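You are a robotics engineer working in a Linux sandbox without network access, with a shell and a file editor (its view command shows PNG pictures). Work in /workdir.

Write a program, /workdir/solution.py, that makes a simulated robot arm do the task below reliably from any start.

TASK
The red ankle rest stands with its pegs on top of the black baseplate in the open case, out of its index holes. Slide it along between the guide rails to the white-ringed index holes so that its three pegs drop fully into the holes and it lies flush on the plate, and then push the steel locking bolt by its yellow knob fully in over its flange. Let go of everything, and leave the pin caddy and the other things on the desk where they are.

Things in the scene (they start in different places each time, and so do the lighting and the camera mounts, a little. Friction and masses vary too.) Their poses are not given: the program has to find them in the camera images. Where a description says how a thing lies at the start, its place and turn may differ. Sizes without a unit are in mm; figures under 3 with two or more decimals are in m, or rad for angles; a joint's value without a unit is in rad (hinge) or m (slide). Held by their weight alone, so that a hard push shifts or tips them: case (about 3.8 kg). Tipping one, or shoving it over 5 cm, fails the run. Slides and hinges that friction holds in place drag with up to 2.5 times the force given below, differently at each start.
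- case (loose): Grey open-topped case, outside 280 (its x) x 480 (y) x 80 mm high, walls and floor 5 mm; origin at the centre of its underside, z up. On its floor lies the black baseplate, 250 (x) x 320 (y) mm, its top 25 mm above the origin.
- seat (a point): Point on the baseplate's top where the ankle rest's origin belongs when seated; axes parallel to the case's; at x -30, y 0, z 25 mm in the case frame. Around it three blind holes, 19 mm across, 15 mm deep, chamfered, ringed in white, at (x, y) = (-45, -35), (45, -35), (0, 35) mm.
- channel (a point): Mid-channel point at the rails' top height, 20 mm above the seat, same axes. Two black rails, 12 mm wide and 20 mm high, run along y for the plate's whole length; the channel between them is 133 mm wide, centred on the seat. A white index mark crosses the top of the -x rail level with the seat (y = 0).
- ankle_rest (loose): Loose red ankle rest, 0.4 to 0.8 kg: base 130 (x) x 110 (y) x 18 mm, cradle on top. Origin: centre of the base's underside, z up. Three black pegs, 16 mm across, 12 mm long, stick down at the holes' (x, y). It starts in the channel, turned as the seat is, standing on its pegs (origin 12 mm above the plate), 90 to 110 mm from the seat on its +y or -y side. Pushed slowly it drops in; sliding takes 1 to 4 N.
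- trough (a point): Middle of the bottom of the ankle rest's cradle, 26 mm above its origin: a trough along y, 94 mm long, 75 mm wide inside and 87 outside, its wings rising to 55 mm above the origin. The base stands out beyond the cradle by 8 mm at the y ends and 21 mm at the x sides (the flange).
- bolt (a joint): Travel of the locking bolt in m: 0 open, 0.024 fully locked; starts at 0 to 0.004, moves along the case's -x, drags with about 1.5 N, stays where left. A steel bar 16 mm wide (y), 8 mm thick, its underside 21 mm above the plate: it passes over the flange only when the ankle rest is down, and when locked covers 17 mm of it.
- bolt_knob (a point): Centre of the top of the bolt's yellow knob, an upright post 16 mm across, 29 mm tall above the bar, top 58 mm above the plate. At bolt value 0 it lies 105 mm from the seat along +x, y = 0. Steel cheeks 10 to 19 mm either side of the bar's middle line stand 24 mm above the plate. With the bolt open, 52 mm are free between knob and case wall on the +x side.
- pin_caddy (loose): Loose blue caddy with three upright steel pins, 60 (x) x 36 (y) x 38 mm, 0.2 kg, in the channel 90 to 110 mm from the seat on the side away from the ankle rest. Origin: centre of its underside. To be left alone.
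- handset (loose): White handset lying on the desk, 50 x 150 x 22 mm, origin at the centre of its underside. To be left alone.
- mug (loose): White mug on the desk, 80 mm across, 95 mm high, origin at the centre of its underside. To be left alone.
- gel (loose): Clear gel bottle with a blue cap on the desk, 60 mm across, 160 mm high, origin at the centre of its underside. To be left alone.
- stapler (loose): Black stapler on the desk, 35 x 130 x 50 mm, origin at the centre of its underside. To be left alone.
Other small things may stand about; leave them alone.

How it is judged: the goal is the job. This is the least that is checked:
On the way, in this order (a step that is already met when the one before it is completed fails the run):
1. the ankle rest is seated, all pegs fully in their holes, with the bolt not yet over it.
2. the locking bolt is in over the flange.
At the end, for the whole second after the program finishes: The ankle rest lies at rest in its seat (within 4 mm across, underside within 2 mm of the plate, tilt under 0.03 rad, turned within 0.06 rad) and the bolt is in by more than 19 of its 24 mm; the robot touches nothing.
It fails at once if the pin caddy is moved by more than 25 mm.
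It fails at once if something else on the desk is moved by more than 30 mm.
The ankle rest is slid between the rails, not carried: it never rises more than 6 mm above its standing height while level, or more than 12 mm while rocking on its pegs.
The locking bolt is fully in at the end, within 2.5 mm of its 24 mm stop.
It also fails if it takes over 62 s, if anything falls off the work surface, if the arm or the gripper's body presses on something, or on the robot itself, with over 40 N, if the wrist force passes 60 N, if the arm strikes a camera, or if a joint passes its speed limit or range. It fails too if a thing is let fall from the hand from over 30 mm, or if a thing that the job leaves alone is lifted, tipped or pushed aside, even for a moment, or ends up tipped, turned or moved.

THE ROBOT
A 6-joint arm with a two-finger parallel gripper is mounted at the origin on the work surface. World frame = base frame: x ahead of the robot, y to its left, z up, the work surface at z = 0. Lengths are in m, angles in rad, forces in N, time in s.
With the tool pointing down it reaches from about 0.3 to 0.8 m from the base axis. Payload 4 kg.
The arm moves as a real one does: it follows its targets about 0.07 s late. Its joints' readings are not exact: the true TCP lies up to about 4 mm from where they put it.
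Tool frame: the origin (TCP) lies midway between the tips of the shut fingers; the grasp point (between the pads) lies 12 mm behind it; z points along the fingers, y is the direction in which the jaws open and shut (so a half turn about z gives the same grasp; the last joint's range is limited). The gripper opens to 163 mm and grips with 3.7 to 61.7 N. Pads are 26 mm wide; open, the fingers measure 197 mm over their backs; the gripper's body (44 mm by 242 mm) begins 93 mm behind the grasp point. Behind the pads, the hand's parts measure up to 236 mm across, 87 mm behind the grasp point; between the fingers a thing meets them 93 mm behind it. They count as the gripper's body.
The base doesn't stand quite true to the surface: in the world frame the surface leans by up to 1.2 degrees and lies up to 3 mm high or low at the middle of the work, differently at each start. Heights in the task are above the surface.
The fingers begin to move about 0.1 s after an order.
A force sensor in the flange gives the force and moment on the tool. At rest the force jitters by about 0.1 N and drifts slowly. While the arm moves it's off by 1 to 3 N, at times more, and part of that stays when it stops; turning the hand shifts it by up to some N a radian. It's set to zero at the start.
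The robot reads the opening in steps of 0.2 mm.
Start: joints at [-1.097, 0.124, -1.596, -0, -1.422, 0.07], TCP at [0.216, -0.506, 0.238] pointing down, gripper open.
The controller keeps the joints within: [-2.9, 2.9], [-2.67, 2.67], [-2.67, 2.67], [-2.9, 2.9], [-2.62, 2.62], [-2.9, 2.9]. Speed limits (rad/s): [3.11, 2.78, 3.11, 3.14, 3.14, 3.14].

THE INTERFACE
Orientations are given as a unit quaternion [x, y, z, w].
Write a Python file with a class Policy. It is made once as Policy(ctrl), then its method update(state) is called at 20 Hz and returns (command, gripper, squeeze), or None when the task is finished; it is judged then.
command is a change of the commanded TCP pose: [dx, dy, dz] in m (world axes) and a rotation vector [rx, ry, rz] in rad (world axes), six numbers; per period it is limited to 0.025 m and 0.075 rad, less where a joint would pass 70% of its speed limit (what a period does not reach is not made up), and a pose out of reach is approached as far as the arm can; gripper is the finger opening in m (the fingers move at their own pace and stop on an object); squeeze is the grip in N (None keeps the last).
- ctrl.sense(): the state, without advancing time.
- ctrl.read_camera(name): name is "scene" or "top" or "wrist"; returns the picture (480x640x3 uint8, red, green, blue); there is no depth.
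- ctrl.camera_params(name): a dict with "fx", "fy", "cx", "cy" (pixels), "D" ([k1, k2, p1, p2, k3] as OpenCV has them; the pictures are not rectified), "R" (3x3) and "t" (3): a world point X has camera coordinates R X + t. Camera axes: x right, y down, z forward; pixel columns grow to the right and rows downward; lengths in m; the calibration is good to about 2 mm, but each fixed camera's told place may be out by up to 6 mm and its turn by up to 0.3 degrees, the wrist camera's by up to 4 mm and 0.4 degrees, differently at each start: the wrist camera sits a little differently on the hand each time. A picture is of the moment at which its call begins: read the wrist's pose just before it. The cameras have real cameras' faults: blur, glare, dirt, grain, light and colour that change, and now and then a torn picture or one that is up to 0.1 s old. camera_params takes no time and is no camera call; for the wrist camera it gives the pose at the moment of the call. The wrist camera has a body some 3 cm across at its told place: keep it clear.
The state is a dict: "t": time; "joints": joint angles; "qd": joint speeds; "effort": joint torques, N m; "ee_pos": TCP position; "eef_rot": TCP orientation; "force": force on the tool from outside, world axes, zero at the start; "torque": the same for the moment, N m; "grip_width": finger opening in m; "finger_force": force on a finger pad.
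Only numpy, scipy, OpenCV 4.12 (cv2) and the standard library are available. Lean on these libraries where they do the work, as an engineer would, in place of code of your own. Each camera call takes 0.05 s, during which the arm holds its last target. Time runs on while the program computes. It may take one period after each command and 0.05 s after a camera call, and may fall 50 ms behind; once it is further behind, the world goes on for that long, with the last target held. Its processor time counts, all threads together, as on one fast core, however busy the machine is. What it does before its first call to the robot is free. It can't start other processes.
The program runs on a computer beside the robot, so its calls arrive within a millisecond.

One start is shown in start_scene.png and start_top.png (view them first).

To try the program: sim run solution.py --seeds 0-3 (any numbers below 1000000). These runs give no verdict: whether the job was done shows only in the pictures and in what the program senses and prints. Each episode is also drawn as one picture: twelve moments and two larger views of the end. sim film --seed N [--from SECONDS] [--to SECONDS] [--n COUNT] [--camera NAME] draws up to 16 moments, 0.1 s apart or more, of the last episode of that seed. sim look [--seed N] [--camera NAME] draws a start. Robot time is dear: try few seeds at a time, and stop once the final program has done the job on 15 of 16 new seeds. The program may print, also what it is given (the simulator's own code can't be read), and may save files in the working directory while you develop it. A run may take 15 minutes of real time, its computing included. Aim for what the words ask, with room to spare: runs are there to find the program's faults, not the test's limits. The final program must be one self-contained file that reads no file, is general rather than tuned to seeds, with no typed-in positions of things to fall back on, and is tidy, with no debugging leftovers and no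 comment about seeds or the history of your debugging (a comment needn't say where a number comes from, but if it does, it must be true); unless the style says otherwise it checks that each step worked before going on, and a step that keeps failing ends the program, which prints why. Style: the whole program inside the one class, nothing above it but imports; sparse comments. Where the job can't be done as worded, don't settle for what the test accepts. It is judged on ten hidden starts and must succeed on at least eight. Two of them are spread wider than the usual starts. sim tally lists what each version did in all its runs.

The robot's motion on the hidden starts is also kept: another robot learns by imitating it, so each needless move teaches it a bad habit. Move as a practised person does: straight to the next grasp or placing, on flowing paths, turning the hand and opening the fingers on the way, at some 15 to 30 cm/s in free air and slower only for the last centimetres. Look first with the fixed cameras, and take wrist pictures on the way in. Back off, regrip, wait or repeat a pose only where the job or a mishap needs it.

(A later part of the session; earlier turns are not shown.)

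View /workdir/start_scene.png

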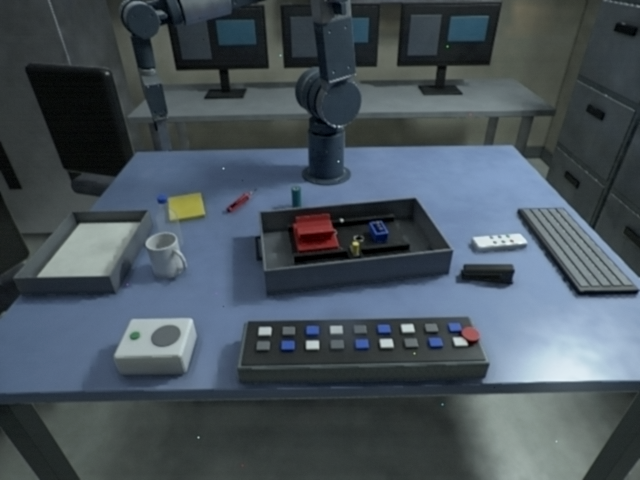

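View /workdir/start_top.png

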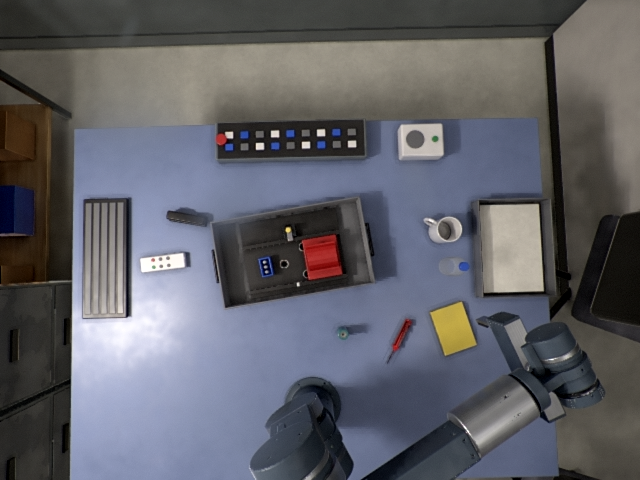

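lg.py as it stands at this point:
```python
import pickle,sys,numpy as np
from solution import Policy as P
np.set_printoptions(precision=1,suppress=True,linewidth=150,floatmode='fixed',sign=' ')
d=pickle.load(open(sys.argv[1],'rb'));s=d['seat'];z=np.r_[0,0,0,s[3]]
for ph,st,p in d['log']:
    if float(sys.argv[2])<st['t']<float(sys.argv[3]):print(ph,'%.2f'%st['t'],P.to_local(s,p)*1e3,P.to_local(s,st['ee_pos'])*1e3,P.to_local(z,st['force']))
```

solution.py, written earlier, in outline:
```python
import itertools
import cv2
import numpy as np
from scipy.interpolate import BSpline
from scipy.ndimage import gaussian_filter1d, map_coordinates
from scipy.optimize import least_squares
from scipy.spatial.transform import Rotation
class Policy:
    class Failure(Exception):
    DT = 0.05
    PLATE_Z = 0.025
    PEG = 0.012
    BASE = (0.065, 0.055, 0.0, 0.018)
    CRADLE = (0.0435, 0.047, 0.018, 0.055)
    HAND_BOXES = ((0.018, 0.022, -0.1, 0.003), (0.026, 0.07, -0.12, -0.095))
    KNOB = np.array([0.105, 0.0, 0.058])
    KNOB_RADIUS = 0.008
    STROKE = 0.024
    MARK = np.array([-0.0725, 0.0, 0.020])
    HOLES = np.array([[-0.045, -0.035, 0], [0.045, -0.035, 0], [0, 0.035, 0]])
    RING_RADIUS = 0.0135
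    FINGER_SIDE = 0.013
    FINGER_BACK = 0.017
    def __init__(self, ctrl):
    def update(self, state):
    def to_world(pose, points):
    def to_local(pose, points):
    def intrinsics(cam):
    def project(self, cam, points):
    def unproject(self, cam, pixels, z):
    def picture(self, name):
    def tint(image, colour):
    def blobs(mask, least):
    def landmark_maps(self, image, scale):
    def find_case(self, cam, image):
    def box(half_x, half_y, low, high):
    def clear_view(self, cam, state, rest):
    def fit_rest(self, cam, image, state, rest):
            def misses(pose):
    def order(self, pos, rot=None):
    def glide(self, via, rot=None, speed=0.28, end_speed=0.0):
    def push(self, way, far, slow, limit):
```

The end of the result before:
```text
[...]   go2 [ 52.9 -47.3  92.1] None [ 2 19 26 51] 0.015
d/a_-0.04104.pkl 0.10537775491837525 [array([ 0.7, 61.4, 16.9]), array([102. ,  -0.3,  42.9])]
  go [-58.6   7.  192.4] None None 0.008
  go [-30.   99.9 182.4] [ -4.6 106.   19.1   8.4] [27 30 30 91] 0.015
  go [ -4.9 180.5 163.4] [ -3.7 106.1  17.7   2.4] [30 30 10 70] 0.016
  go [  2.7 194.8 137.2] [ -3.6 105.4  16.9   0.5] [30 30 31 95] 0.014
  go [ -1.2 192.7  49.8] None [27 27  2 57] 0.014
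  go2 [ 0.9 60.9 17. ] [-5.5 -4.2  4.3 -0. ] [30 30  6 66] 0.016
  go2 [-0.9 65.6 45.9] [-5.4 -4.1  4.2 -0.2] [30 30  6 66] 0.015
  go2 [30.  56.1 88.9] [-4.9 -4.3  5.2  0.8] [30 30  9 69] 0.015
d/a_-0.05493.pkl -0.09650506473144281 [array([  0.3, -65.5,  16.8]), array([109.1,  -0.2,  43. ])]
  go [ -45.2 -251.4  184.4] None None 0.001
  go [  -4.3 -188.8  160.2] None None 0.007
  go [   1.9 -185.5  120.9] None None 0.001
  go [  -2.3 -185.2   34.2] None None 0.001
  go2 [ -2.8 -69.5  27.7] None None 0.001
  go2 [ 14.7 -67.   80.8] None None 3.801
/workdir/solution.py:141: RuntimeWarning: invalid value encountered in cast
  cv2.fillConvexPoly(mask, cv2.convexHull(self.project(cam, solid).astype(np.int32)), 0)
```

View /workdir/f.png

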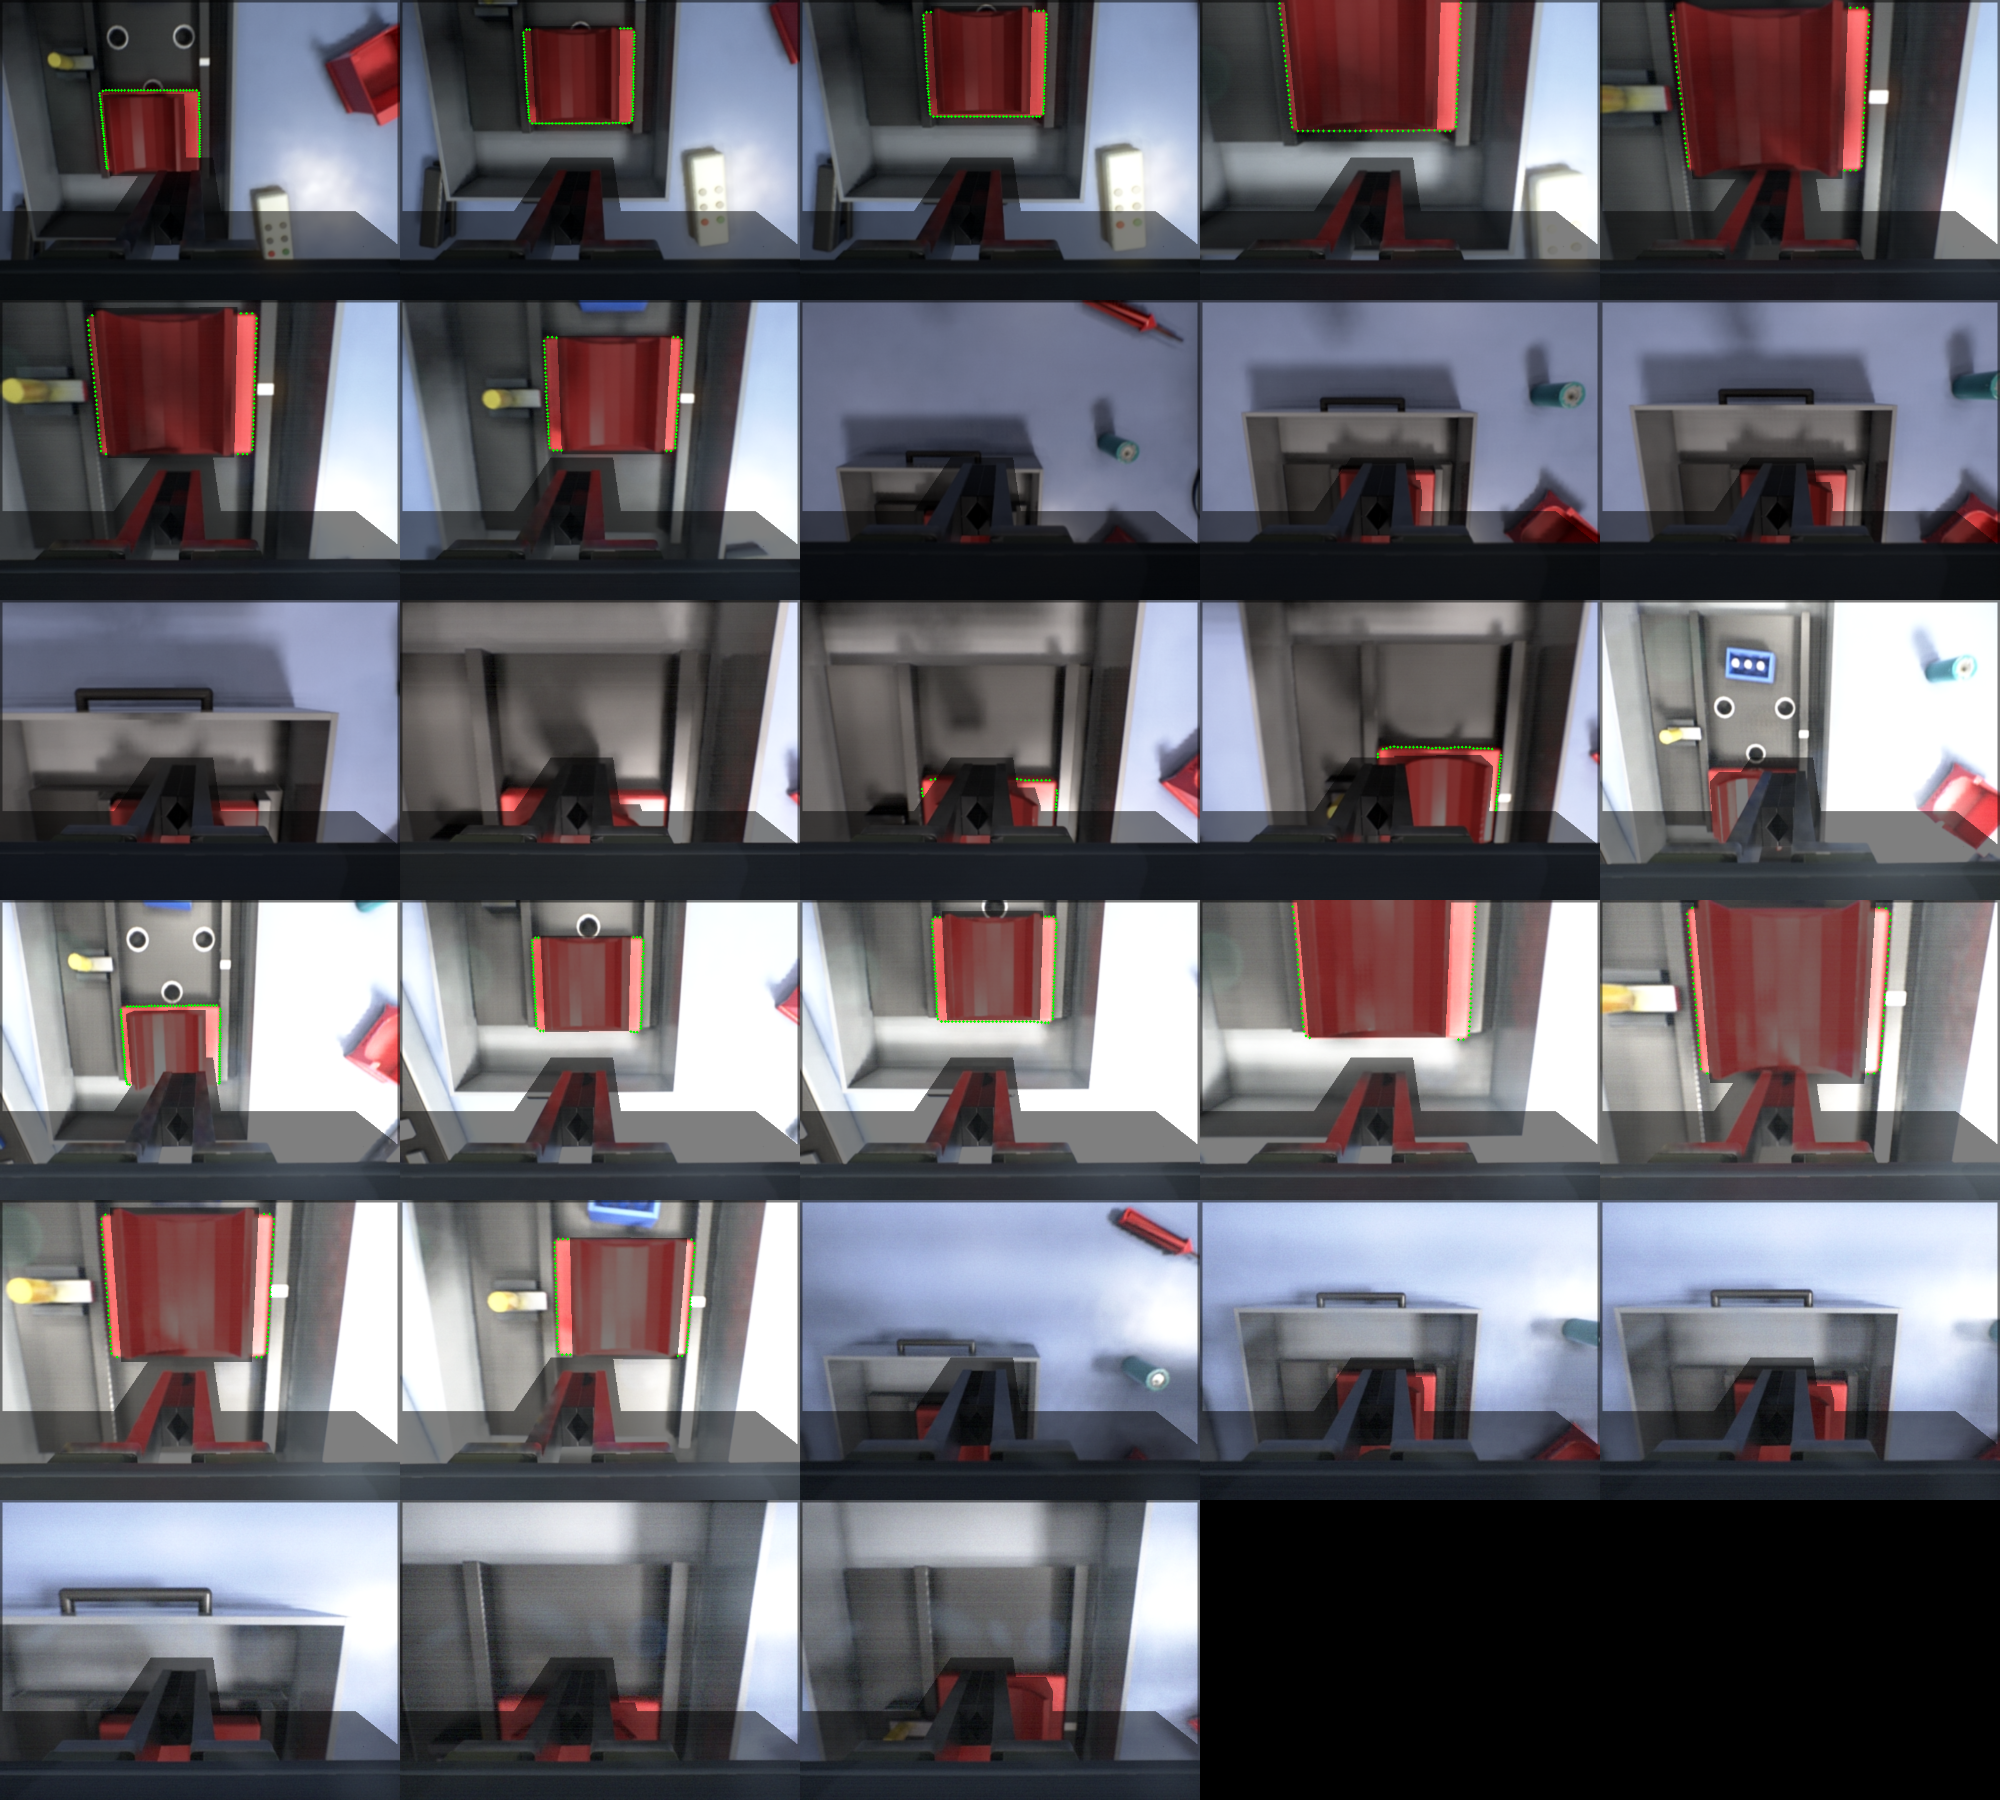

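```bash
cd /workdir; python3 - <<'E'
import pickle,numpy as np
from solution import Policy as P
d=pickle.load(open('d/a_-0.05493.pkl','rb'))
for ph,st,p in d['log'][:44:2]: print(round(st['t'],2),st['grip_width'],(P.to_local(d['seat'],st['ee_pos'])*1e3).round(),st['joints'].round(2),st['force'].round(1))
E
python3 lg.py d/a_-0.05493.pkl 5 6.3;python3 lg.py d/a_-0.03368.pkl 5.4 6.6
```

```text
0.0 0.16336 [-269. -606.  213.] [-1.1   0.12 -1.6   0.   -1.42  0.07] [0. 0. 0.]
0.15 0.16336 [-268. -604.  213.] [-1.09  0.12 -1.6   0.   -1.42  0.08] [-0.5 -1.1  0.6]
0.25 0.1512 [-264. -597.  212.] [-1.08  0.11 -1.61  0.   -1.42  0.1 ] [-1.2 -0.5  0.3]
0.35 0.13232000000000002 [-257. -586.  212.] [-1.06  0.09 -1.63  0.   -1.42  0.15] [ 0.7 -0.5  0.7]
0.45 0.11280000000000001 [-246. -569.  212.] [-1.02  0.07 -1.66  0.   -1.42  0.2 ] [-0.2 -2.2  0.5]
0.55 0.09312000000000001 [-232. -547.  211.] [-0.98  0.03 -1.69  0.   -1.41  0.28] [ 1.   0.4 -0.3]
0.65 0.07344 [-217. -522.  210.] [-0.92  0.   -1.73  0.   -1.41  0.36] [ 0.6 -0.3 -0.7]
0.75 0.05376 [-201. -499.  210.] [-0.87 -0.02 -1.76  0.   -1.41  0.45] [-1.  -1.3  3.5]
0.85 0.033920000000000006 [-186. -475.  209.] [-0.81 -0.05 -1.78  0.   -1.41  0.54] [ 0.6 -0.4  0.9]
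0.95 0.014240000000000001 [-171. -452.  207.] [-0.75 -0.06 -1.8   0.   -1.41  0.64] [ 0.3  1.5 -1.4]
1.05 0.0019200000000000003 [-156. -428.  206.] [-0.7  -0.08 -1.82  0.   -1.4   0.73] [ 1.3 -0.8 -0.5]
1.15 0.00048000000000000007 [-141. -404.  204.] [-0.64 -0.08 -1.83  0.   -1.4   0.83] [ 4.7 -0.9  1.4]
1.25 0.00048000000000000007 [-126. -381.  202.] [-0.58 -0.09 -1.83  0.   -1.4   0.92] [ 4.3 -2.5  0.9]
1.35 0.00048000000000000007 [-111. -357.  200.] [-0.52 -0.09 -1.84  0.   -1.39  1.02] [ 3.2 -1.3  0. ]
1.45 0.00048000000000000007 [ -96. -334.  199.] [-0.46 -0.09 -1.84  0.   -1.39  1.1 ] [ 3.8 -0.5  0.6]
1.55 0.00048000000000000007 [ -82. -310.  195.] [-0.4  -0.08 -1.84  0.   -1.38  1.19] [ 3.7 -2.7  2.6]
1.65 0.00048000000000000007 [ -68. -286.  190.] [-0.35 -0.06 -1.83  0.   -1.37  1.26] [ 0.3 -2.2  0.5]
1.75 0.00048000000000000007 [ -53. -263.  187.] [-0.29 -0.04 -1.82  0.   -1.36  1.33] [ 1.2 -1.9 -1.1]
1.9 0.00048000000000000007 [ -34. -234.  180.] [-0.23 -0.01 -1.8   0.   -1.35  1.4 ] [-0.4 -3.7 -0.1]
2.0 0.00048000000000000007 [ -18. -211.  174.] [-0.17  0.02 -1.78 -0.   -1.34  1.46] [ 3.7 -0.9 -0.2]
2.1 0.00048000000000000007 [  -7. -194.  165.] [-0.14  0.05 -1.77 -0.   -1.32  1.49] [ 1.7 -0.1  0.1]
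2.25 0.00048000000000000007 [  -1. -185.  154.] [-0.12  0.07 -1.77 -0.   -1.3   1.51] [ 0.7 -1.7 -0. ]
push 5.05 [ -0.0 -80.7  16.0] [ -0.5 -82.7  16.6] [ 1.4 -4.1  2.5]
push 5.10 [ -0.0 -80.1  16.0] [ -0.3 -82.1  16.6] [ 1.7 -4.3  2.0]
push 5.15 [ -0.0 -79.5  16.0] [ -0.2 -81.5  16.6] [ 1.6 -3.8  1.3]
push 5.20 [ -0.0 -78.9  16.0] [ -0.0 -80.9  16.6] [ 1.3 -4.1  1.3]
push 5.25 [ -0.0 -78.3  16.0] [  0.1 -80.3  16.6] [ 1.4 -4.1  0.7]
push 5.30 [ -0.0 -77.7  16.0] [  0.1 -79.7  16.6] [ 1.6 -3.6  0.4]
push 5.35 [ -0.0 -77.1  16.0] [  0.2 -79.0  16.6] [ 1.7 -3.5  0.2]
push 5.40 [ -0.0 -76.5  16.0] [  0.2 -78.4  16.6] [ 1.7 -3.5  0.2]
push 5.45 [ -0.0 -75.9  16.0] [  0.2 -77.8  16.6] [ 2.0 -3.2 -0.0]
push 5.50 [ -0.0 -75.3  16.0] [  0.2 -77.2  16.6] [ 2.0 -3.2  0.1]
push 5.55 [ -0.0 -74.7  16.0] [  0.3 -76.6  16.6] [ 1.8 -3.5  0.2]
push 5.60 [ -0.0 -74.1  16.0] [  0.3 -75.9  16.6] [ 1.7 -3.6 -0.7]
push 5.65 [ -0.0 -73.5  16.0] [  0.3 -75.2  16.6] [ 2.3 -3.0 -0.8]
push 5.70 [ -0.0 -72.9  16.0] [  0.3 -74.6  16.7] [ 1.9 -2.8 -1.0]
push 5.75 [ -0.0 -72.3  16.0] [  0.4 -74.0  16.7] [ 1.6 -2.9 -1.0]
push 5.80 [ -0.0 -71.7  16.0] [  0.4 -73.4  16.7] [ 1.5 -3.3 -1.3]
push 5.85 [ -0.0 -71.1  16.0] [  0.5 -72.8  16.7] [ 1.8 -3.5 -1.1]
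push 5.90 [ -0.0 -70.5  16.0] [  0.5 -72.2  16.8] [ 2.3 -2.8 -1.4]
push 5.95 [ -0.0 -69.9  16.0] [  0.5 -71.6  16.8] [ 2.3 -2.6 -1.2]
push 6.00 [ -0.0 -69.3  16.0] [  0.5 -71.0  16.8] [ 2.2 -2.6 -1.4]
push 6.05 [ -0.0 -68.7  16.0] [  0.4 -70.4  16.8] [ 2.0 -1.9 -0.1]
push 6.10 [ -0.0 -68.1  16.0] [  0.5 -69.6  16.9] [ 1.7 -1.6  0.3]
push 6.15 [ -0.0 -67.5  16.0] [  0.5 -68.9  17.0] [ 2.1 -1.2  0.2]
push 6.20 [ -0.0 -66.9  16.0] [  0.5 -68.3  17.0] [ 2.0 -1.4  0.3]
push 6.25 [ -0.0 -66.3  16.0] [  0.5 -67.7  17.0] [ 2.3 -1.3  0.7]
push 5.45 [  0.0 -78.3  16.0] [  0.4 -80.3  16.9] [ 2.9 -2.1  1.2]
push 5.50 [  0.0 -77.7  16.0] [  0.4 -79.7  16.9] [ 2.9 -2.3  1.8]
push 5.55 [  0.0 -77.1  16.0] [  0.4 -79.0  16.9] [ 3.4 -2.6  1.4]
push 5.60 [  0.0 -76.5  16.0] [  0.4 -78.4  16.9] [ 3.5 -2.5  1.3]
push 5.65 [  0.0 -75.9  16.0] [  0.3 -77.8  16.9] [ 2.4 -2.7  1.3]
push 5.70 [  0.0 -75.3  16.0] [  0.3 -77.2  16.9] [ 3.2 -2.9  1.7]
push 5.75 [  0.0 -74.7  16.0] [  0.3 -76.6  16.8] [ 3.2 -2.2  2.1]
push 5.80 [  0.0 -74.1  16.0] [  0.3 -76.0  16.8] [ 2.8 -2.9  2.3]
push 5.85 [  0.0 -73.5  16.0] [  0.3 -75.4  16.8] [ 3.2 -3.1  2.7]
push 5.90 [  0.0 -72.9  16.0] [  0.3 -74.7  16.8] [ 2.6 -2.4  2.1]
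push 5.95 [  0.0 -72.3  16.0] [  0.3 -74.0  16.8] [ 2.4 -1.9  1.1]
push 6.00 [  0.0 -71.7  16.0] [  0.2 -73.3  16.7] [ 2.8 -0.2  0.1]
push 6.05 [  0.0 -71.1  16.0] [  0.1 -72.6  16.6] [ 3.2  0.1 -0.2]
push 6.10 [  0.0 -70.5  16.0] [  0.1 -71.9  16.6] [ 2.5  0.2 -0.0]
push 6.15 [  0.0 -69.9  16.0] [  0.1 -71.3  16.6] [ 2.6  0.1 -0.0]
push 6.20 [  0.0 -69.3  16.0] [  0.2 -70.7  16.7] [ 2.2 -0.4 -0.1]
push 6.25 [  0.0 -68.7  16.0] [  0.2 -70.1  16.7] [ 2.6 -0.1 -0.3]
push 6.30 [  0.0 -68.1  16.0] [  0.1 -69.6  16.7] [ 2.1 -0.2 -0.3]
push 6.35 [  0.0 -67.5  16.0] [  0.2 -69.0  16.8] [ 2.8 -0.3 -0.3]
push 6.40 [  0.0 -66.9  16.0] [  0.2 -68.4  16.8] [ 2.5 -0.7 -0.3]
push 6.45 [  0.0 -66.3  16.0] [  0.0 -68.0  16.8] [ 4.5 -9.4  0.6]
push 6.50 [  0.0 -65.7  16.0] [ -0.0 -67.8  16.7] [ 4.1 -8.4  1.7]
push 6.55 [  0.0 -65.1  16.0] [ -0.1 -67.4  16.8] [ 3.4 -9.5  2.2]
```

```bash
cd /workdir; cat > solution.py <<'E'
import itertools

import cv2
import numpy as np
from scipy.interpolate import BSpline
from scipy.ndimage import gaussian_filter1d, map_coordinates
from scipy.optimize import least_squares
from scipy.spatial.transform import Rotation


class Policy:
    """Pushes the ankle rest into its seat and the bolt over it, both with shut fingers.

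    A pose is (x, y, z, yaw) in the world. Paths are given in the seat's frame.
    """

    class Failure(Exception):
        pass

    DT = 0.05
    PLATE_Z = 0.025
    PEG = 0.012
    BASE = (0.065, 0.055, 0.0, 0.018)  # half x, half y, bottom, top
    CRADLE = (0.0435, 0.047, 0.018, 0.055)
    TROUGH_Z = 0.026
    KNOB = np.array([0.105, 0.0, 0.058])
    KNOB_RADIUS = 0.008
    STROKE = 0.024
    MARK = np.array([-0.0725, 0.0, 0.020])
    HOLES = np.array([[-0.045, -0.035, 0], [0.045, -0.035, 0], [0, 0.035, 0]])
    RING_RADIUS = 0.0135

    OPEN = 0.163
    FINGER_SIDE = 0.012
    FINGER_BACK = 0.015
    SLIDE_Z = 0.012
    BOLT_Z = 0.041
    CLEAR_Z = 0.1
    SHUT_Z = 0.135
    BEHIND_KNOB = 0.138
    SPEED = 0.25
    CREEP = 0.012
    ACCELERATION = 0.6

    def __init__(self, ctrl):
        self.ctrl = ctrl
        self.state = ctrl.sense()
        self.pos = np.array(self.state["ee_pos"])
        self.rot = Rotation.from_quat(self.state["eef_rot"])
        self.grip = self.OPEN
        self.forces = []
        self.seat = None
        self.along = None
        self.rest_is_up = False
        self.steps = self.job()

    def update(self, state):
        self.state = state
        self.forces.append(np.array(state["force"]))
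        return next(self.steps, None)

    # The job

    def job(self):
        try:
            yield from self.survey()
            yield from self.seat_rest()
            yield from self.lock_bolt()
            print("Done: the ankle rest is seated and the bolt is at its stop.")
        except self.Failure as why:
            print("Stopped:", why)
            if self.seat is not None and self.here()[2] < self.CLEAR_Z - 0.01:
                yield from self.glide([np.r_[self.here()[:2], self.CLEAR_Z]], guarded=False)

    def survey(self):
        seen = []
        for _ in range(10):
            found = self.find_case(*self.picture("top"))
            if found is not None:
                for earlier in seen:
                    if np.all(np.abs(found - earlier) < [0.004, 0.004, 0.004, 0.03, 0.004]):
                        mean = (found + earlier) / 2
                        self.seat, self.along = mean[:4], mean[4]
                        return
                seen.append(found)
            yield self.order(self.pos)
        raise self.Failure("the top camera does not show the seat, the ankle rest and the knob")

    def seat_rest(self):
        side = np.sign(self.along)
        way = np.array([0, -side, 0])
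        contact = self.BASE[1] + self.FINGER_SIDE
        via = []
        for _ in range(2):
            y = self.along + side * (contact + 0.02)
            via += [[0, y, 0.2], [0, y, 0.1], [0, y, 0.03], [0, y, self.SLIDE_Z], [0, y - side * 0.008, self.SLIDE_Z]]
            yield from self.glide(via, end_speed=0.04, watch=self.watch_standing_rest())
            stop = side * (contact - 0.001)
            outcome = yield from self.push(way, abs(self.here()[1] - stop), speed=0.07, slack=0.01)
            if outcome == "stop":
                self.seat[:3] = self.to_world(self.seat, [0, self.tip()[1] - stop, 0])
            if outcome != "blocked":
                return
            self.along = self.tip()[1] - side * contact
            via = self.leave(way)
        raise self.Failure("the ankle rest sticks short of its seat")

    def lock_bolt(self):
        way = np.array([0, -np.sign(self.along), 0])
        x = self.BEHIND_KNOB
        stop = self.KNOB[0] - self.STROKE + self.KNOB_RADIUS + self.FINGER_BACK
        approach = [[x, 0, self.CLEAR_Z], [x, 0, 0.055], [x, 0, self.BOLT_Z], [x - 0.004, 0, self.BOLT_Z]]
        for attempt in range(3):
            if attempt:
                # A rest that hangs on its pegs blocks the bolt, so press it home by the trough.
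                yield from self.glide(self.leave(way) + [[0, 0, self.CLEAR_Z], [0, 0, 0.055]], end_speed=0.02)
                way = np.array([0, 0, -1])
                yield from self.push(way, self.here()[2] - self.TROUGH_Z, speed=0.02, slack=0.008)
            yield from self.glide(self.leave(way) + approach, end_speed=0.03, watch=self.watch_seated_rest())
            why = "the ankle rest does not drop into its holes"
            if self.rest_is_up:
                continue
            way = np.array([-1, 0, 0])
            outcome = yield from self.push(way, self.here()[0] - stop, speed=0.035, slack=0.008)
            if outcome == "stop":
                yield from self.glide(self.leave(way))
                return
            why = "the bolt is blocked short of its stop" if outcome == "blocked" else "the bolt's stop is not felt"
        raise self.Failure(why)

    def watch_standing_rest(self):
        """Corrects the seat on the way in. Shut fingers would hide the rest, so they shut afterwards."""
        seat = self.seat.copy()
        rest = np.r_[self.to_world(seat, [0, self.along, self.PEG]), seat[3]]
        while self.tip()[2] < self.SHUT_Z:
            yield
        self.grip = self.OPEN

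        def high():
            return self.tip()[2] >= self.SHUT_Z

        while high() and (abs(self.tip()[0]) > 0.045 or self.tip()[1] < self.along - (0.14 if self.along < 0 else 0)):
            yield
        for shift, _ in self.sightings(rest, high):
            self.seat[:3] = seat[:3] + shift
            yield
        self.grip = 0.0

    def watch_seated_rest(self):
        """On the way to the knob, checks that the rest has dropped and corrects the aim."""
        seat = self.seat.copy()
        self.rest_is_up = False
        while self.tip()[0] < 0.07:
            yield
        for shift, sure in self.sightings(seat, lambda: True):
            if sure:
                x, y, z = self.to_local(seat, seat[:3] + shift)
                self.rest_is_up = z > self.PEG / 2
                if not self.rest_is_up:
                    # Along the channel, touch is trusted within the camera's mounting error.
                    self.seat[:3] = self.to_world(seat, [x, y - np.clip(y, -0.004, 0.004), 0])
            yield

    # Motion

    def here(self):
        return self.to_local(self.seat, self.pos)

    def tip(self):
        return self.to_local(self.seat, self.state["ee_pos"])

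    def leave(self, way):
        """Control points that take the fingers off a thing pushed along `way`, and up."""
        free = self.here() - 0.008 * way
        return [self.here() - 0.005 * way, free + [0, 0, 0.004], np.r_[free[:2], self.CLEAR_Z]]

    def order(self, pos, rot=None):
        turn = np.zeros(3) if rot is None else (rot * self.rot.inv()).as_rotvec()
        step = np.r_[pos - self.pos, turn]
        step /= max(1, np.linalg.norm(step[:3]) / 0.0249, np.linalg.norm(step[3:]) / 0.07)
        self.pos = self.pos + step[:3]
        self.rot = Rotation.from_rotvec(step[3:]) * self.rot
        return step, self.grip, 30.0

    def plan(self, points, end_speed):
        """A spline through the control polygon and its timing, slow in bends and before a push."""
        degree = min(2, len(points) - 1)
        knots = np.r_[[0] * degree, np.linspace(0, 1, len(points) - degree + 1), [1] * degree]
        path = BSpline(knots, points, degree)(np.linspace(0, 1, 240))
        chords = np.diff(path, axis=0)
        ds = np.linalg.norm(chords, axis=1) + 1e-9
        s = np.r_[0, ds.cumsum()]
        bend = np.linalg.norm(np.diff(chords / ds[:, None], axis=0), axis=1) / ds[1:]
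        v = np.r_[0, np.minimum(self.SPEED, np.sqrt(self.ACCELERATION / (bend + 1e-6))), end_speed]
        if end_speed:
            v = np.minimum(v, end_speed + 2.5 * (s[-1] - s))
        v = np.sqrt((v ** 2 + 2 * self.ACCELERATION * np.abs(s[:, None] - s)).min(1))
        return path, np.r_[0, (2 * ds / (v[1:] + v[:-1])).cumsum()]

    def glide(self, via, end_speed=0.0, watch=None, guarded=True):
        """Moves through free air, squaring the hand to the case and blending in corrections of the seat."""
        path, times = self.plan(np.vstack([self.here(), via]), end_speed)
        frame, rot = self.seat.copy(), self.rot
        turns = [(Rotation.from_euler("xz", [np.pi, frame[3] + quarter]) * rot.inv()).as_rotvec()
                 for quarter in (-np.pi / 2, np.pi / 2)]
        turn = min(turns, key=np.linalg.norm)
        now, last = 0.0, self.ctrl.sense()["t"]
        while now < times[-1]:
            if guarded and now > 0.4 and np.linalg.norm(self.forces[-1] - np.median(self.forces[-10:], axis=0)) > 20:
                raise self.Failure("the hand met an obstacle")
            if watch is not None:
                next(watch, None)
            clock = self.ctrl.sense()["t"]
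            now, last = now + np.clip(clock - last, self.DT, 1.5 * self.DT), clock
            frame += 0.4 * (self.seat - frame)
            u = min(1, now / (0.55 * times[-1]))
            yield self.order(self.to_world(frame, [np.interp(now, times, c) for c in path.T]),
                             Rotation.from_rotvec(turn * u * u * (3 - 2 * u)) * rot)

    def push(self, way, distance, speed, slack):
        """Pushes to a stop expected after `distance` +- `slack`; returns "stop", "blocked" (too early) or "free"."""
        way = self.to_world(self.seat, way) - self.seat[:3]
        start, unloaded = self.pos, np.median(self.forces[-5:], axis=0)
        v, held = min(speed, 0.035), 0
        while True:
            left = distance - (self.pos - start) @ way
            loads = (unloaded - np.array(self.forces[-10:])) @ way
            near = left < slack
            if loads[-1] > 8.5 or (near and loads[-1] > max(4.5, np.median(loads[:-3]) + 3)):
                held += 1
                if held == 3:
                    return "stop" if near else "blocked"
                v = 0.0
            elif left < -slack - 0.002:
                return "free"
            else:
                held = 0
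                v = min(v + 0.015, np.clip(self.CREEP + 4 * (left - 0.7 * slack), self.CREEP, speed))
            yield self.order(self.pos + way * v * self.DT)

    # Geometry

    @staticmethod
    def to_world(pose, points):
        return Rotation.from_euler("z", pose[3]).apply(points) + pose[:3]

    @staticmethod
    def to_local(pose, points):
        return Rotation.from_euler("z", -pose[3]).apply(np.asarray(points) - pose[:3])

    @staticmethod
    def box(half_x, half_y, low, high):
        return np.array(list(itertools.product((-half_x, half_x), (-half_y, half_y), (low, high))))

    @staticmethod
    def eye(cam):
        return -cam["R"].T @ cam["t"]

    @staticmethod
    def intrinsics(cam):
        return np.array([[cam["fx"], 0, cam["cx"]], [0, cam["fy"], cam["cy"]], [0, 0, 1.0]])

    def project(self, cam, points):
        seen = np.reshape(points, (-1, 3)) @ cam["R"].T + cam["t"]
        rays = np.clip(seen / seen[:, 2:], -1.1, 1.1)  # the lens model diverges far outside the picture
        return cv2.projectPoints(rays, np.zeros(3), np.zeros(3), self.intrinsics(cam), cam["D"])[0][:, 0]

    def unproject(self, cam, pixels, z):
        pixels = np.asarray(pixels, float).reshape(-1, 1, 2)
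        flat = cv2.undistortPoints(pixels, self.intrinsics(cam), cam["D"])[:, 0]
        rays = np.c_[flat, np.ones(len(flat))] @ cam["R"]
        return self.eye(cam) + rays * (z - self.eye(cam)[2]) / rays[:, 2:]

    # Vision

    def picture(self, name):
        cam = self.ctrl.camera_params(name)
        image = self.ctrl.read_camera(name)
        return cam, cv2.GaussianBlur(image.astype(np.float32), (0, 0), 0.8)

    def outlines(self, cam, mask, least_area, z):
        contours = cv2.findContours(mask.astype(np.uint8), cv2.RETR_LIST, cv2.CHAIN_APPROX_NONE)[0]
        return [self.unproject(cam, c, z) for c in contours if cv2.contourArea(c) >= least_area]

    def white_marks(self, cam, image):
        """How much each pixel of a top picture looks like the index mark, and like a ringed hole."""
        radius = self.RING_RADIUS * cam["fx"] / self.eye(cam)[2]
        span = np.arange(-round(radius) - 2, round(radius) + 3)
        distance = np.hypot(*np.meshgrid(span, span))
        white = np.pad(image.min(axis=2), span[-1], "edge")
        shapes = np.exp(-(2 * distance / radius) ** 2), np.exp(-(distance - radius) ** 2 / 2)
        spot, ring = (cv2.matchTemplate(white, s.astype(np.float32), cv2.TM_CCOEFF_NORMED) for s in shapes)
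        return spot, np.maximum(ring, 0) ** 2

    def find_case(self, cam, image):
        """The seat's pose followed by the rest's offset along the channel, from a top picture, or None."""
        r, g, b = cv2.split(image)
        red = (r - np.maximum(g, b)) / (r + 25)
        yellow = (np.minimum(r, g) - b) / (np.maximum(r, g) + 60)
        rests = []
        for outline in self.outlines(cam, red > 0.2, 300, self.PLATE_Z + 0.022):
            centre, size, _ = cv2.minAreaRect(outline[:, :2].astype(np.float32))
            if 0.08 < min(size) and max(size) < 0.18 and np.hypot(*centre) < 0.85:
                rests.append(np.r_[centre, 0])
        knobs = [outline.mean(0) for outline in self.outlines(cam, yellow > 0.12, 3, self.PLATE_Z + self.KNOB[2])
                 if np.ptp(outline, axis=0).max() < 0.045]
        spot, ring = self.white_marks(cam, image)
        likeness = [2 * yellow, spot, ring, ring, ring]
        landmarks = np.vstack([self.KNOB - [0.002, 0, 0.003], self.MARK, self.HOLES])
        shifts = np.mgrid[-3:3:19j, -3:3:19j].reshape(2, -1).T
        best, found = 1.6, None
        for rest, knob, side in itertools.product(rests, knobs, (-1, 1)):
            dx, dy, _ = knob - rest
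            if not 0.115 < np.hypot(dx, dy) < 0.18:
                continue
            for yaw in np.arctan2(dy, dx) + side * np.pi / 4 + np.arange(-0.2, 0.2, 0.006):
                seat = np.r_[self.to_world(np.r_[knob, yaw], -self.KNOB), yaw]
                pixels = self.project(cam, self.to_world(seat, landmarks))
                score = sum(map_coordinates(m, (p + shifts).T[::-1], order=1) for m, p in zip(likeness, pixels))
                if score.max() > best:
                    seat[:3] = self.unproject(cam, self.project(cam, seat[:3]) + shifts[score.argmax()], seat[2])[0]
                    best, found = score.max(), np.r_[seat, self.to_local(seat, rest)[1]]
        return found

    def sightings(self, rest, in_view):
        """Yields once a period how far the rest is from the pose given, and whether two pictures agree on it."""
        shifts = []
        for _ in range(5):
            if not in_view():
                return
            pose = self.fit_rest(*self.picture("wrist"), self.state, rest)
            if pose is not None:
                shift = (pose - rest)[:3]
                for earlier in shifts:
                    if np.linalg.norm(shift - earlier) < 0.003:
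                        yield (shift + earlier) / 2, True
                        return
                shifts.append(shift)
            yield from [(np.median(shifts + [np.zeros(3)], axis=0), False)] * 2

    def clear_view(self, cam, state, rest):
        """Mask of the wrist picture without its border, the hand and the cradle."""
        mask = np.zeros((480, 640), np.uint8)
        mask[1:380, 1:-1] = 1  # the gripper's body fills the rows below
        hand = Rotation.from_quat(state["eef_rot"])
        finger = self.box(0.016, 0.013, -0.1, 0.002)
        apart = np.array([0, state["grip_width"] / 2 + 0.008, 0])
        solids = [hand.apply(finger + side * apart) + state["ee_pos"] for side in (-1, 1)]
        for solid in solids + [self.to_world(rest, self.box(*self.CRADLE))]:
            cv2.fillConvexPoly(mask, cv2.convexHull(self.project(cam, solid).astype(np.int32)), 0)
        return cv2.erode(mask, np.ones((7, 7)))

    def fit_rest(self, cam, image, state, guess):
        """The rest's pose from the outline of its base in a wrist picture, or None."""
        half_x, half_y, bottom, top = self.BASE
        redness = image[..., 0] - image[..., 1]
        rest = guess
        for reach in (0.024, 0.008, 0.004):
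            eye = self.to_local(rest, self.eye(cam))
            points, normals = [], []
            for sign, u in itertools.product((-1, 1), np.linspace(-0.94, 0.94, 30)):
                end_z = bottom if sign * eye[1] > half_y else top
                points += [[sign * half_x, u * half_y, top], [u * half_x, sign * half_y, end_z]]
                normals += [[sign, 0, 0], [0, sign, 0]]
            pixels = self.project(cam, self.to_world(rest, points))
            shown = map_coordinates(self.clear_view(cam, state, rest), pixels.T[::-1], order=0) > 0
            if shown.sum() < 20:
                return None
            points, normals, pixels = np.array(points)[shown], np.array(normals)[shown], pixels[shown]
            across = (self.project(cam, self.to_world(rest, points + 0.001 * normals)) - pixels) / 0.001
            strips = pixels[:, None] + across[:, None] * np.arange(-reach, reach, 0.00025)[:, None]
            profiles = map_coordinates(redness, strips.T[::-1], order=1, mode="nearest").T
            fall = -gaussian_filter1d(profiles, 3, order=1, mode="nearest")
            sharp = fall.max(1) > max(1.0, 0.3 * np.median(fall.max(1)))
            if sharp.sum() < 20:
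                return None
            edge = strips[np.arange(len(strips)), fall.argmax(1)][sharp]
            points, normals = points[sharp], normals[sharp]

            def misses(pose):
                seen = self.to_local(pose, self.unproject(cam, edge, pose[2] + points[:, 2:]))
                return ((seen - points) * normals).sum(1)

            fit = least_squares(misses, rest, loss="cauchy", f_scale=reach / 8, x_scale=[1, 1, 1, 15],
                                max_nfev=12, xtol=1e-4)
            rest = fit.x
        good = normals[np.abs(fit.fun) < 0.001, :2]
        sides = np.sum(np.r_[(good > 0).sum(0), (good < 0).sum(0)] >= 5)
        plausible = np.all(np.abs(rest - guess) < [0.03, 0.03, 0.022, 0.06])
        return rest if sides >= 3 and len(good) > 0.6 * len(normals) and plausible else None
E
cat > tail.py <<'E'

import pickle
Base=Policy
class Policy(Base):
    def __init__(s,c):
        Base.__init__(s,c); s.log=[]; s.pics=[]; s.phase='go'
        np.set_printoptions(precision=1,suppress=True)
    def picture(s,name):
        st=s.ctrl.sense(); r=Base.picture(s,name); s.pics.append((name,s.phase,st,r[0],r[1].astype(np.uint8))); return r
    def survey(s):
        yield from Base.survey(s); s.seat0=s.seat.copy(); print('top',s.seat*1e3,round(s.along*1e3,1),len(s.pics),s.ctrl.sense()['t'])
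    def fit_rest(s,cam,im,st,g):
        r=Base.fit_rest(s,cam,im,st,g); s.pics[-1]+=(g.copy(),)
        print(' fit %.2f'%st['t'],s.tip()*1e3,None if r is None else np.r_[s.to_local(g,r[:3]),r[3]-g[3]]*1e3); return r
    def push(s,way,distance,speed,slack):
        s.phase='push';p=s.here();w=s.state['grip_width'];r=yield from Base.push(s,way,distance,speed,slack);s.phase='go'
        print('PUSH',way,r,'past expected %.1f'%(((s.tip()-p)@way-distance)*1e3),'t %.2f'%s.state['t'],'w %.3f'%w);return r
    def update(s,st):
        r=Base.update(s,st)
        s.log.append((s.phase,st,s.pos.copy()))
        if r is None:
            s.picture('wrist');s.picture('top')
            k='%.5f'%s.ctrl.camera_params('top')['t'][0]; print('key',k)
            pickle.dump(dict(log=s.log,pics=s.pics,seat=s.seat),open('d/%s_%s.pkl'%(TAG,k),'wb'))
        return r
E
(cat solution.py; echo "TAG='b'"; cat tail.py) > dev.py; sim run dev.py --seeds 3-6
```

```text
seed 3: ran (12.5 s)
  peaks (forces smoothed over 0.04 s; joint_speed as a share of its limit): {'wrist_N': 9.89, 'joint_speed': 0.26}
  printed:
    top [ 508.5 -100.7   25.    50.5] 92.0 2 0.15
     fit 2.70 [-41.1 109.  181.3] [ -0.    2.2  -0.3 -14.5]
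     fit 2.85 [-27.4 132.6 175.9] [  0.2   2.3  -1.  -14.2]
    PUSH [ 0. -1.  0.] stop past expected 0.8 t 6.65 w 0.000
     fit 7.80 [ 78.   34.6 104.4] [-1.5 -2.2 -3.7 -6.6]
     fit 7.95 [101.5  21.3 100.3] [-1.9 -2.1  0.6 -8.5]
     fit 8.10 [125.1   9.1  96.2] [-2.  -2.2 -0.7 -4.4]
    PUSH [-1  0  0] stop past expected -0.8 t 10.30 w 0.000
    Done: the ankle rest is seated and the bolt is at its stop.
    key -0.03131
seed 4: ran (12.75 s)
  peaks (forces smoothed over 0.04 s; joint_speed as a share of its limit): {'wrist_N': 11.02, 'joint_speed': 0.3}
  printed:
    top [ 535.7  -59.7   25.  -216.8] 100.3 2 0.15
     fit 3.00 [-26.6 109.5 180. ] [ 4.2 -0.7 -0.3  6.2]
     fit 3.15 [-19.9 136.5 174.7] [ 4.4 -0.8 -0.4  6.8]
    PUSH [ 0. -1.  0.] stop past expected -0.4 t 7.00 w 0.000
     fit 8.15 [ 77.7  34.6 104.4] [ 1.2 -3.5  2.8 10.7]
     fit 8.30 [101.3  20.7 100.3] [ 1.1 -4.  -0.  14.3]
    PUSH [-1  0  0] stop past expected -1.4 t 10.55 w 0.000
    Done: the ankle rest is seated and the bolt is at its stop.
    key -0.03115
seed 5: ran (12.05 s)
  peaks (forces smoothed over 0.04 s; joint_speed as a share of its limit): {'wrist_N': 9.73, 'joint_speed': 0.3}
  printed:
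    top [ 492.4  131.9   25.  -105.9] -101.9 2 0.15
     fit 2.30 [ -21.9 -233.7  178.2] [ -1.8  -3.7  -2.6 -13.6]
     fit 2.45 [ -10.7 -209.2  171.3] [ -1.8  -3.7  -2.5 -13.7]
    PUSH [0. 1. 0.] stop past expected 1.9 t 6.40 w 0.000
     fit 7.55 [ 77.7 -35.  103.6] [0.6 0.4 2.9 4.9]
     fit 7.70 [101.4 -22.2  99.6] None
     fit 7.85 [124.9  -9.9  95.5] [ 0.5 -0.3  0.9 -4. ]
    PUSH [-1  0  0] stop past expected -3.3 t 9.85 w 0.000
    Done: the ankle rest is seated and the bolt is at its stop.
    key -0.03368
seed 6: ran (11.15 s)
  peaks (forces smoothed over 0.04 s; joint_speed as a share of its limit): {'wrist_N': 9.06, 'joint_speed': 0.28}
  printed:
    top [520.   83.8  25.  -59.1] -96.0 2 0.15
     fit 2.20 [ -33.2 -231.3  180.3] [ 1.1  8.9  5.  -8. ]
     fit 2.35 [ -19.3 -212.3  170.7] [ 1.1  7.2  5.2 -8.4]
    PUSH [0. 1. 0.] stop past expected -7.0 t 5.55 w 0.000
     fit 6.70 [ 78.4 -34.9 104.6] [ 0.4  3.8  1.2 -0.7]
     fit 6.85 [102.1 -22.  100.5] None
     fit 7.00 [125.6  -9.9  96.3] [ 0.   2.4 -2.4 -1.3]
     fit 7.15 [136.3  -3.5  87.2] [ 0.2  1.8 -2.  -1.1]
    PUSH [-1  0  0] stop past expected -3.8 t 8.95 w 0.000
    Done: the ankle rest is seated and the bolt is at its stop.
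    key -0.05493
seed 3 drawn, picture: /workdir/pics/film_16_3.png
seed 4 drawn, picture: /workdir/pics/film_16_4.png
seed 5 drawn, picture: /workdir/pics/film_16_5.png
seed 6 drawn, picture: /workdir/pics/film_16_6.png
4 run
```

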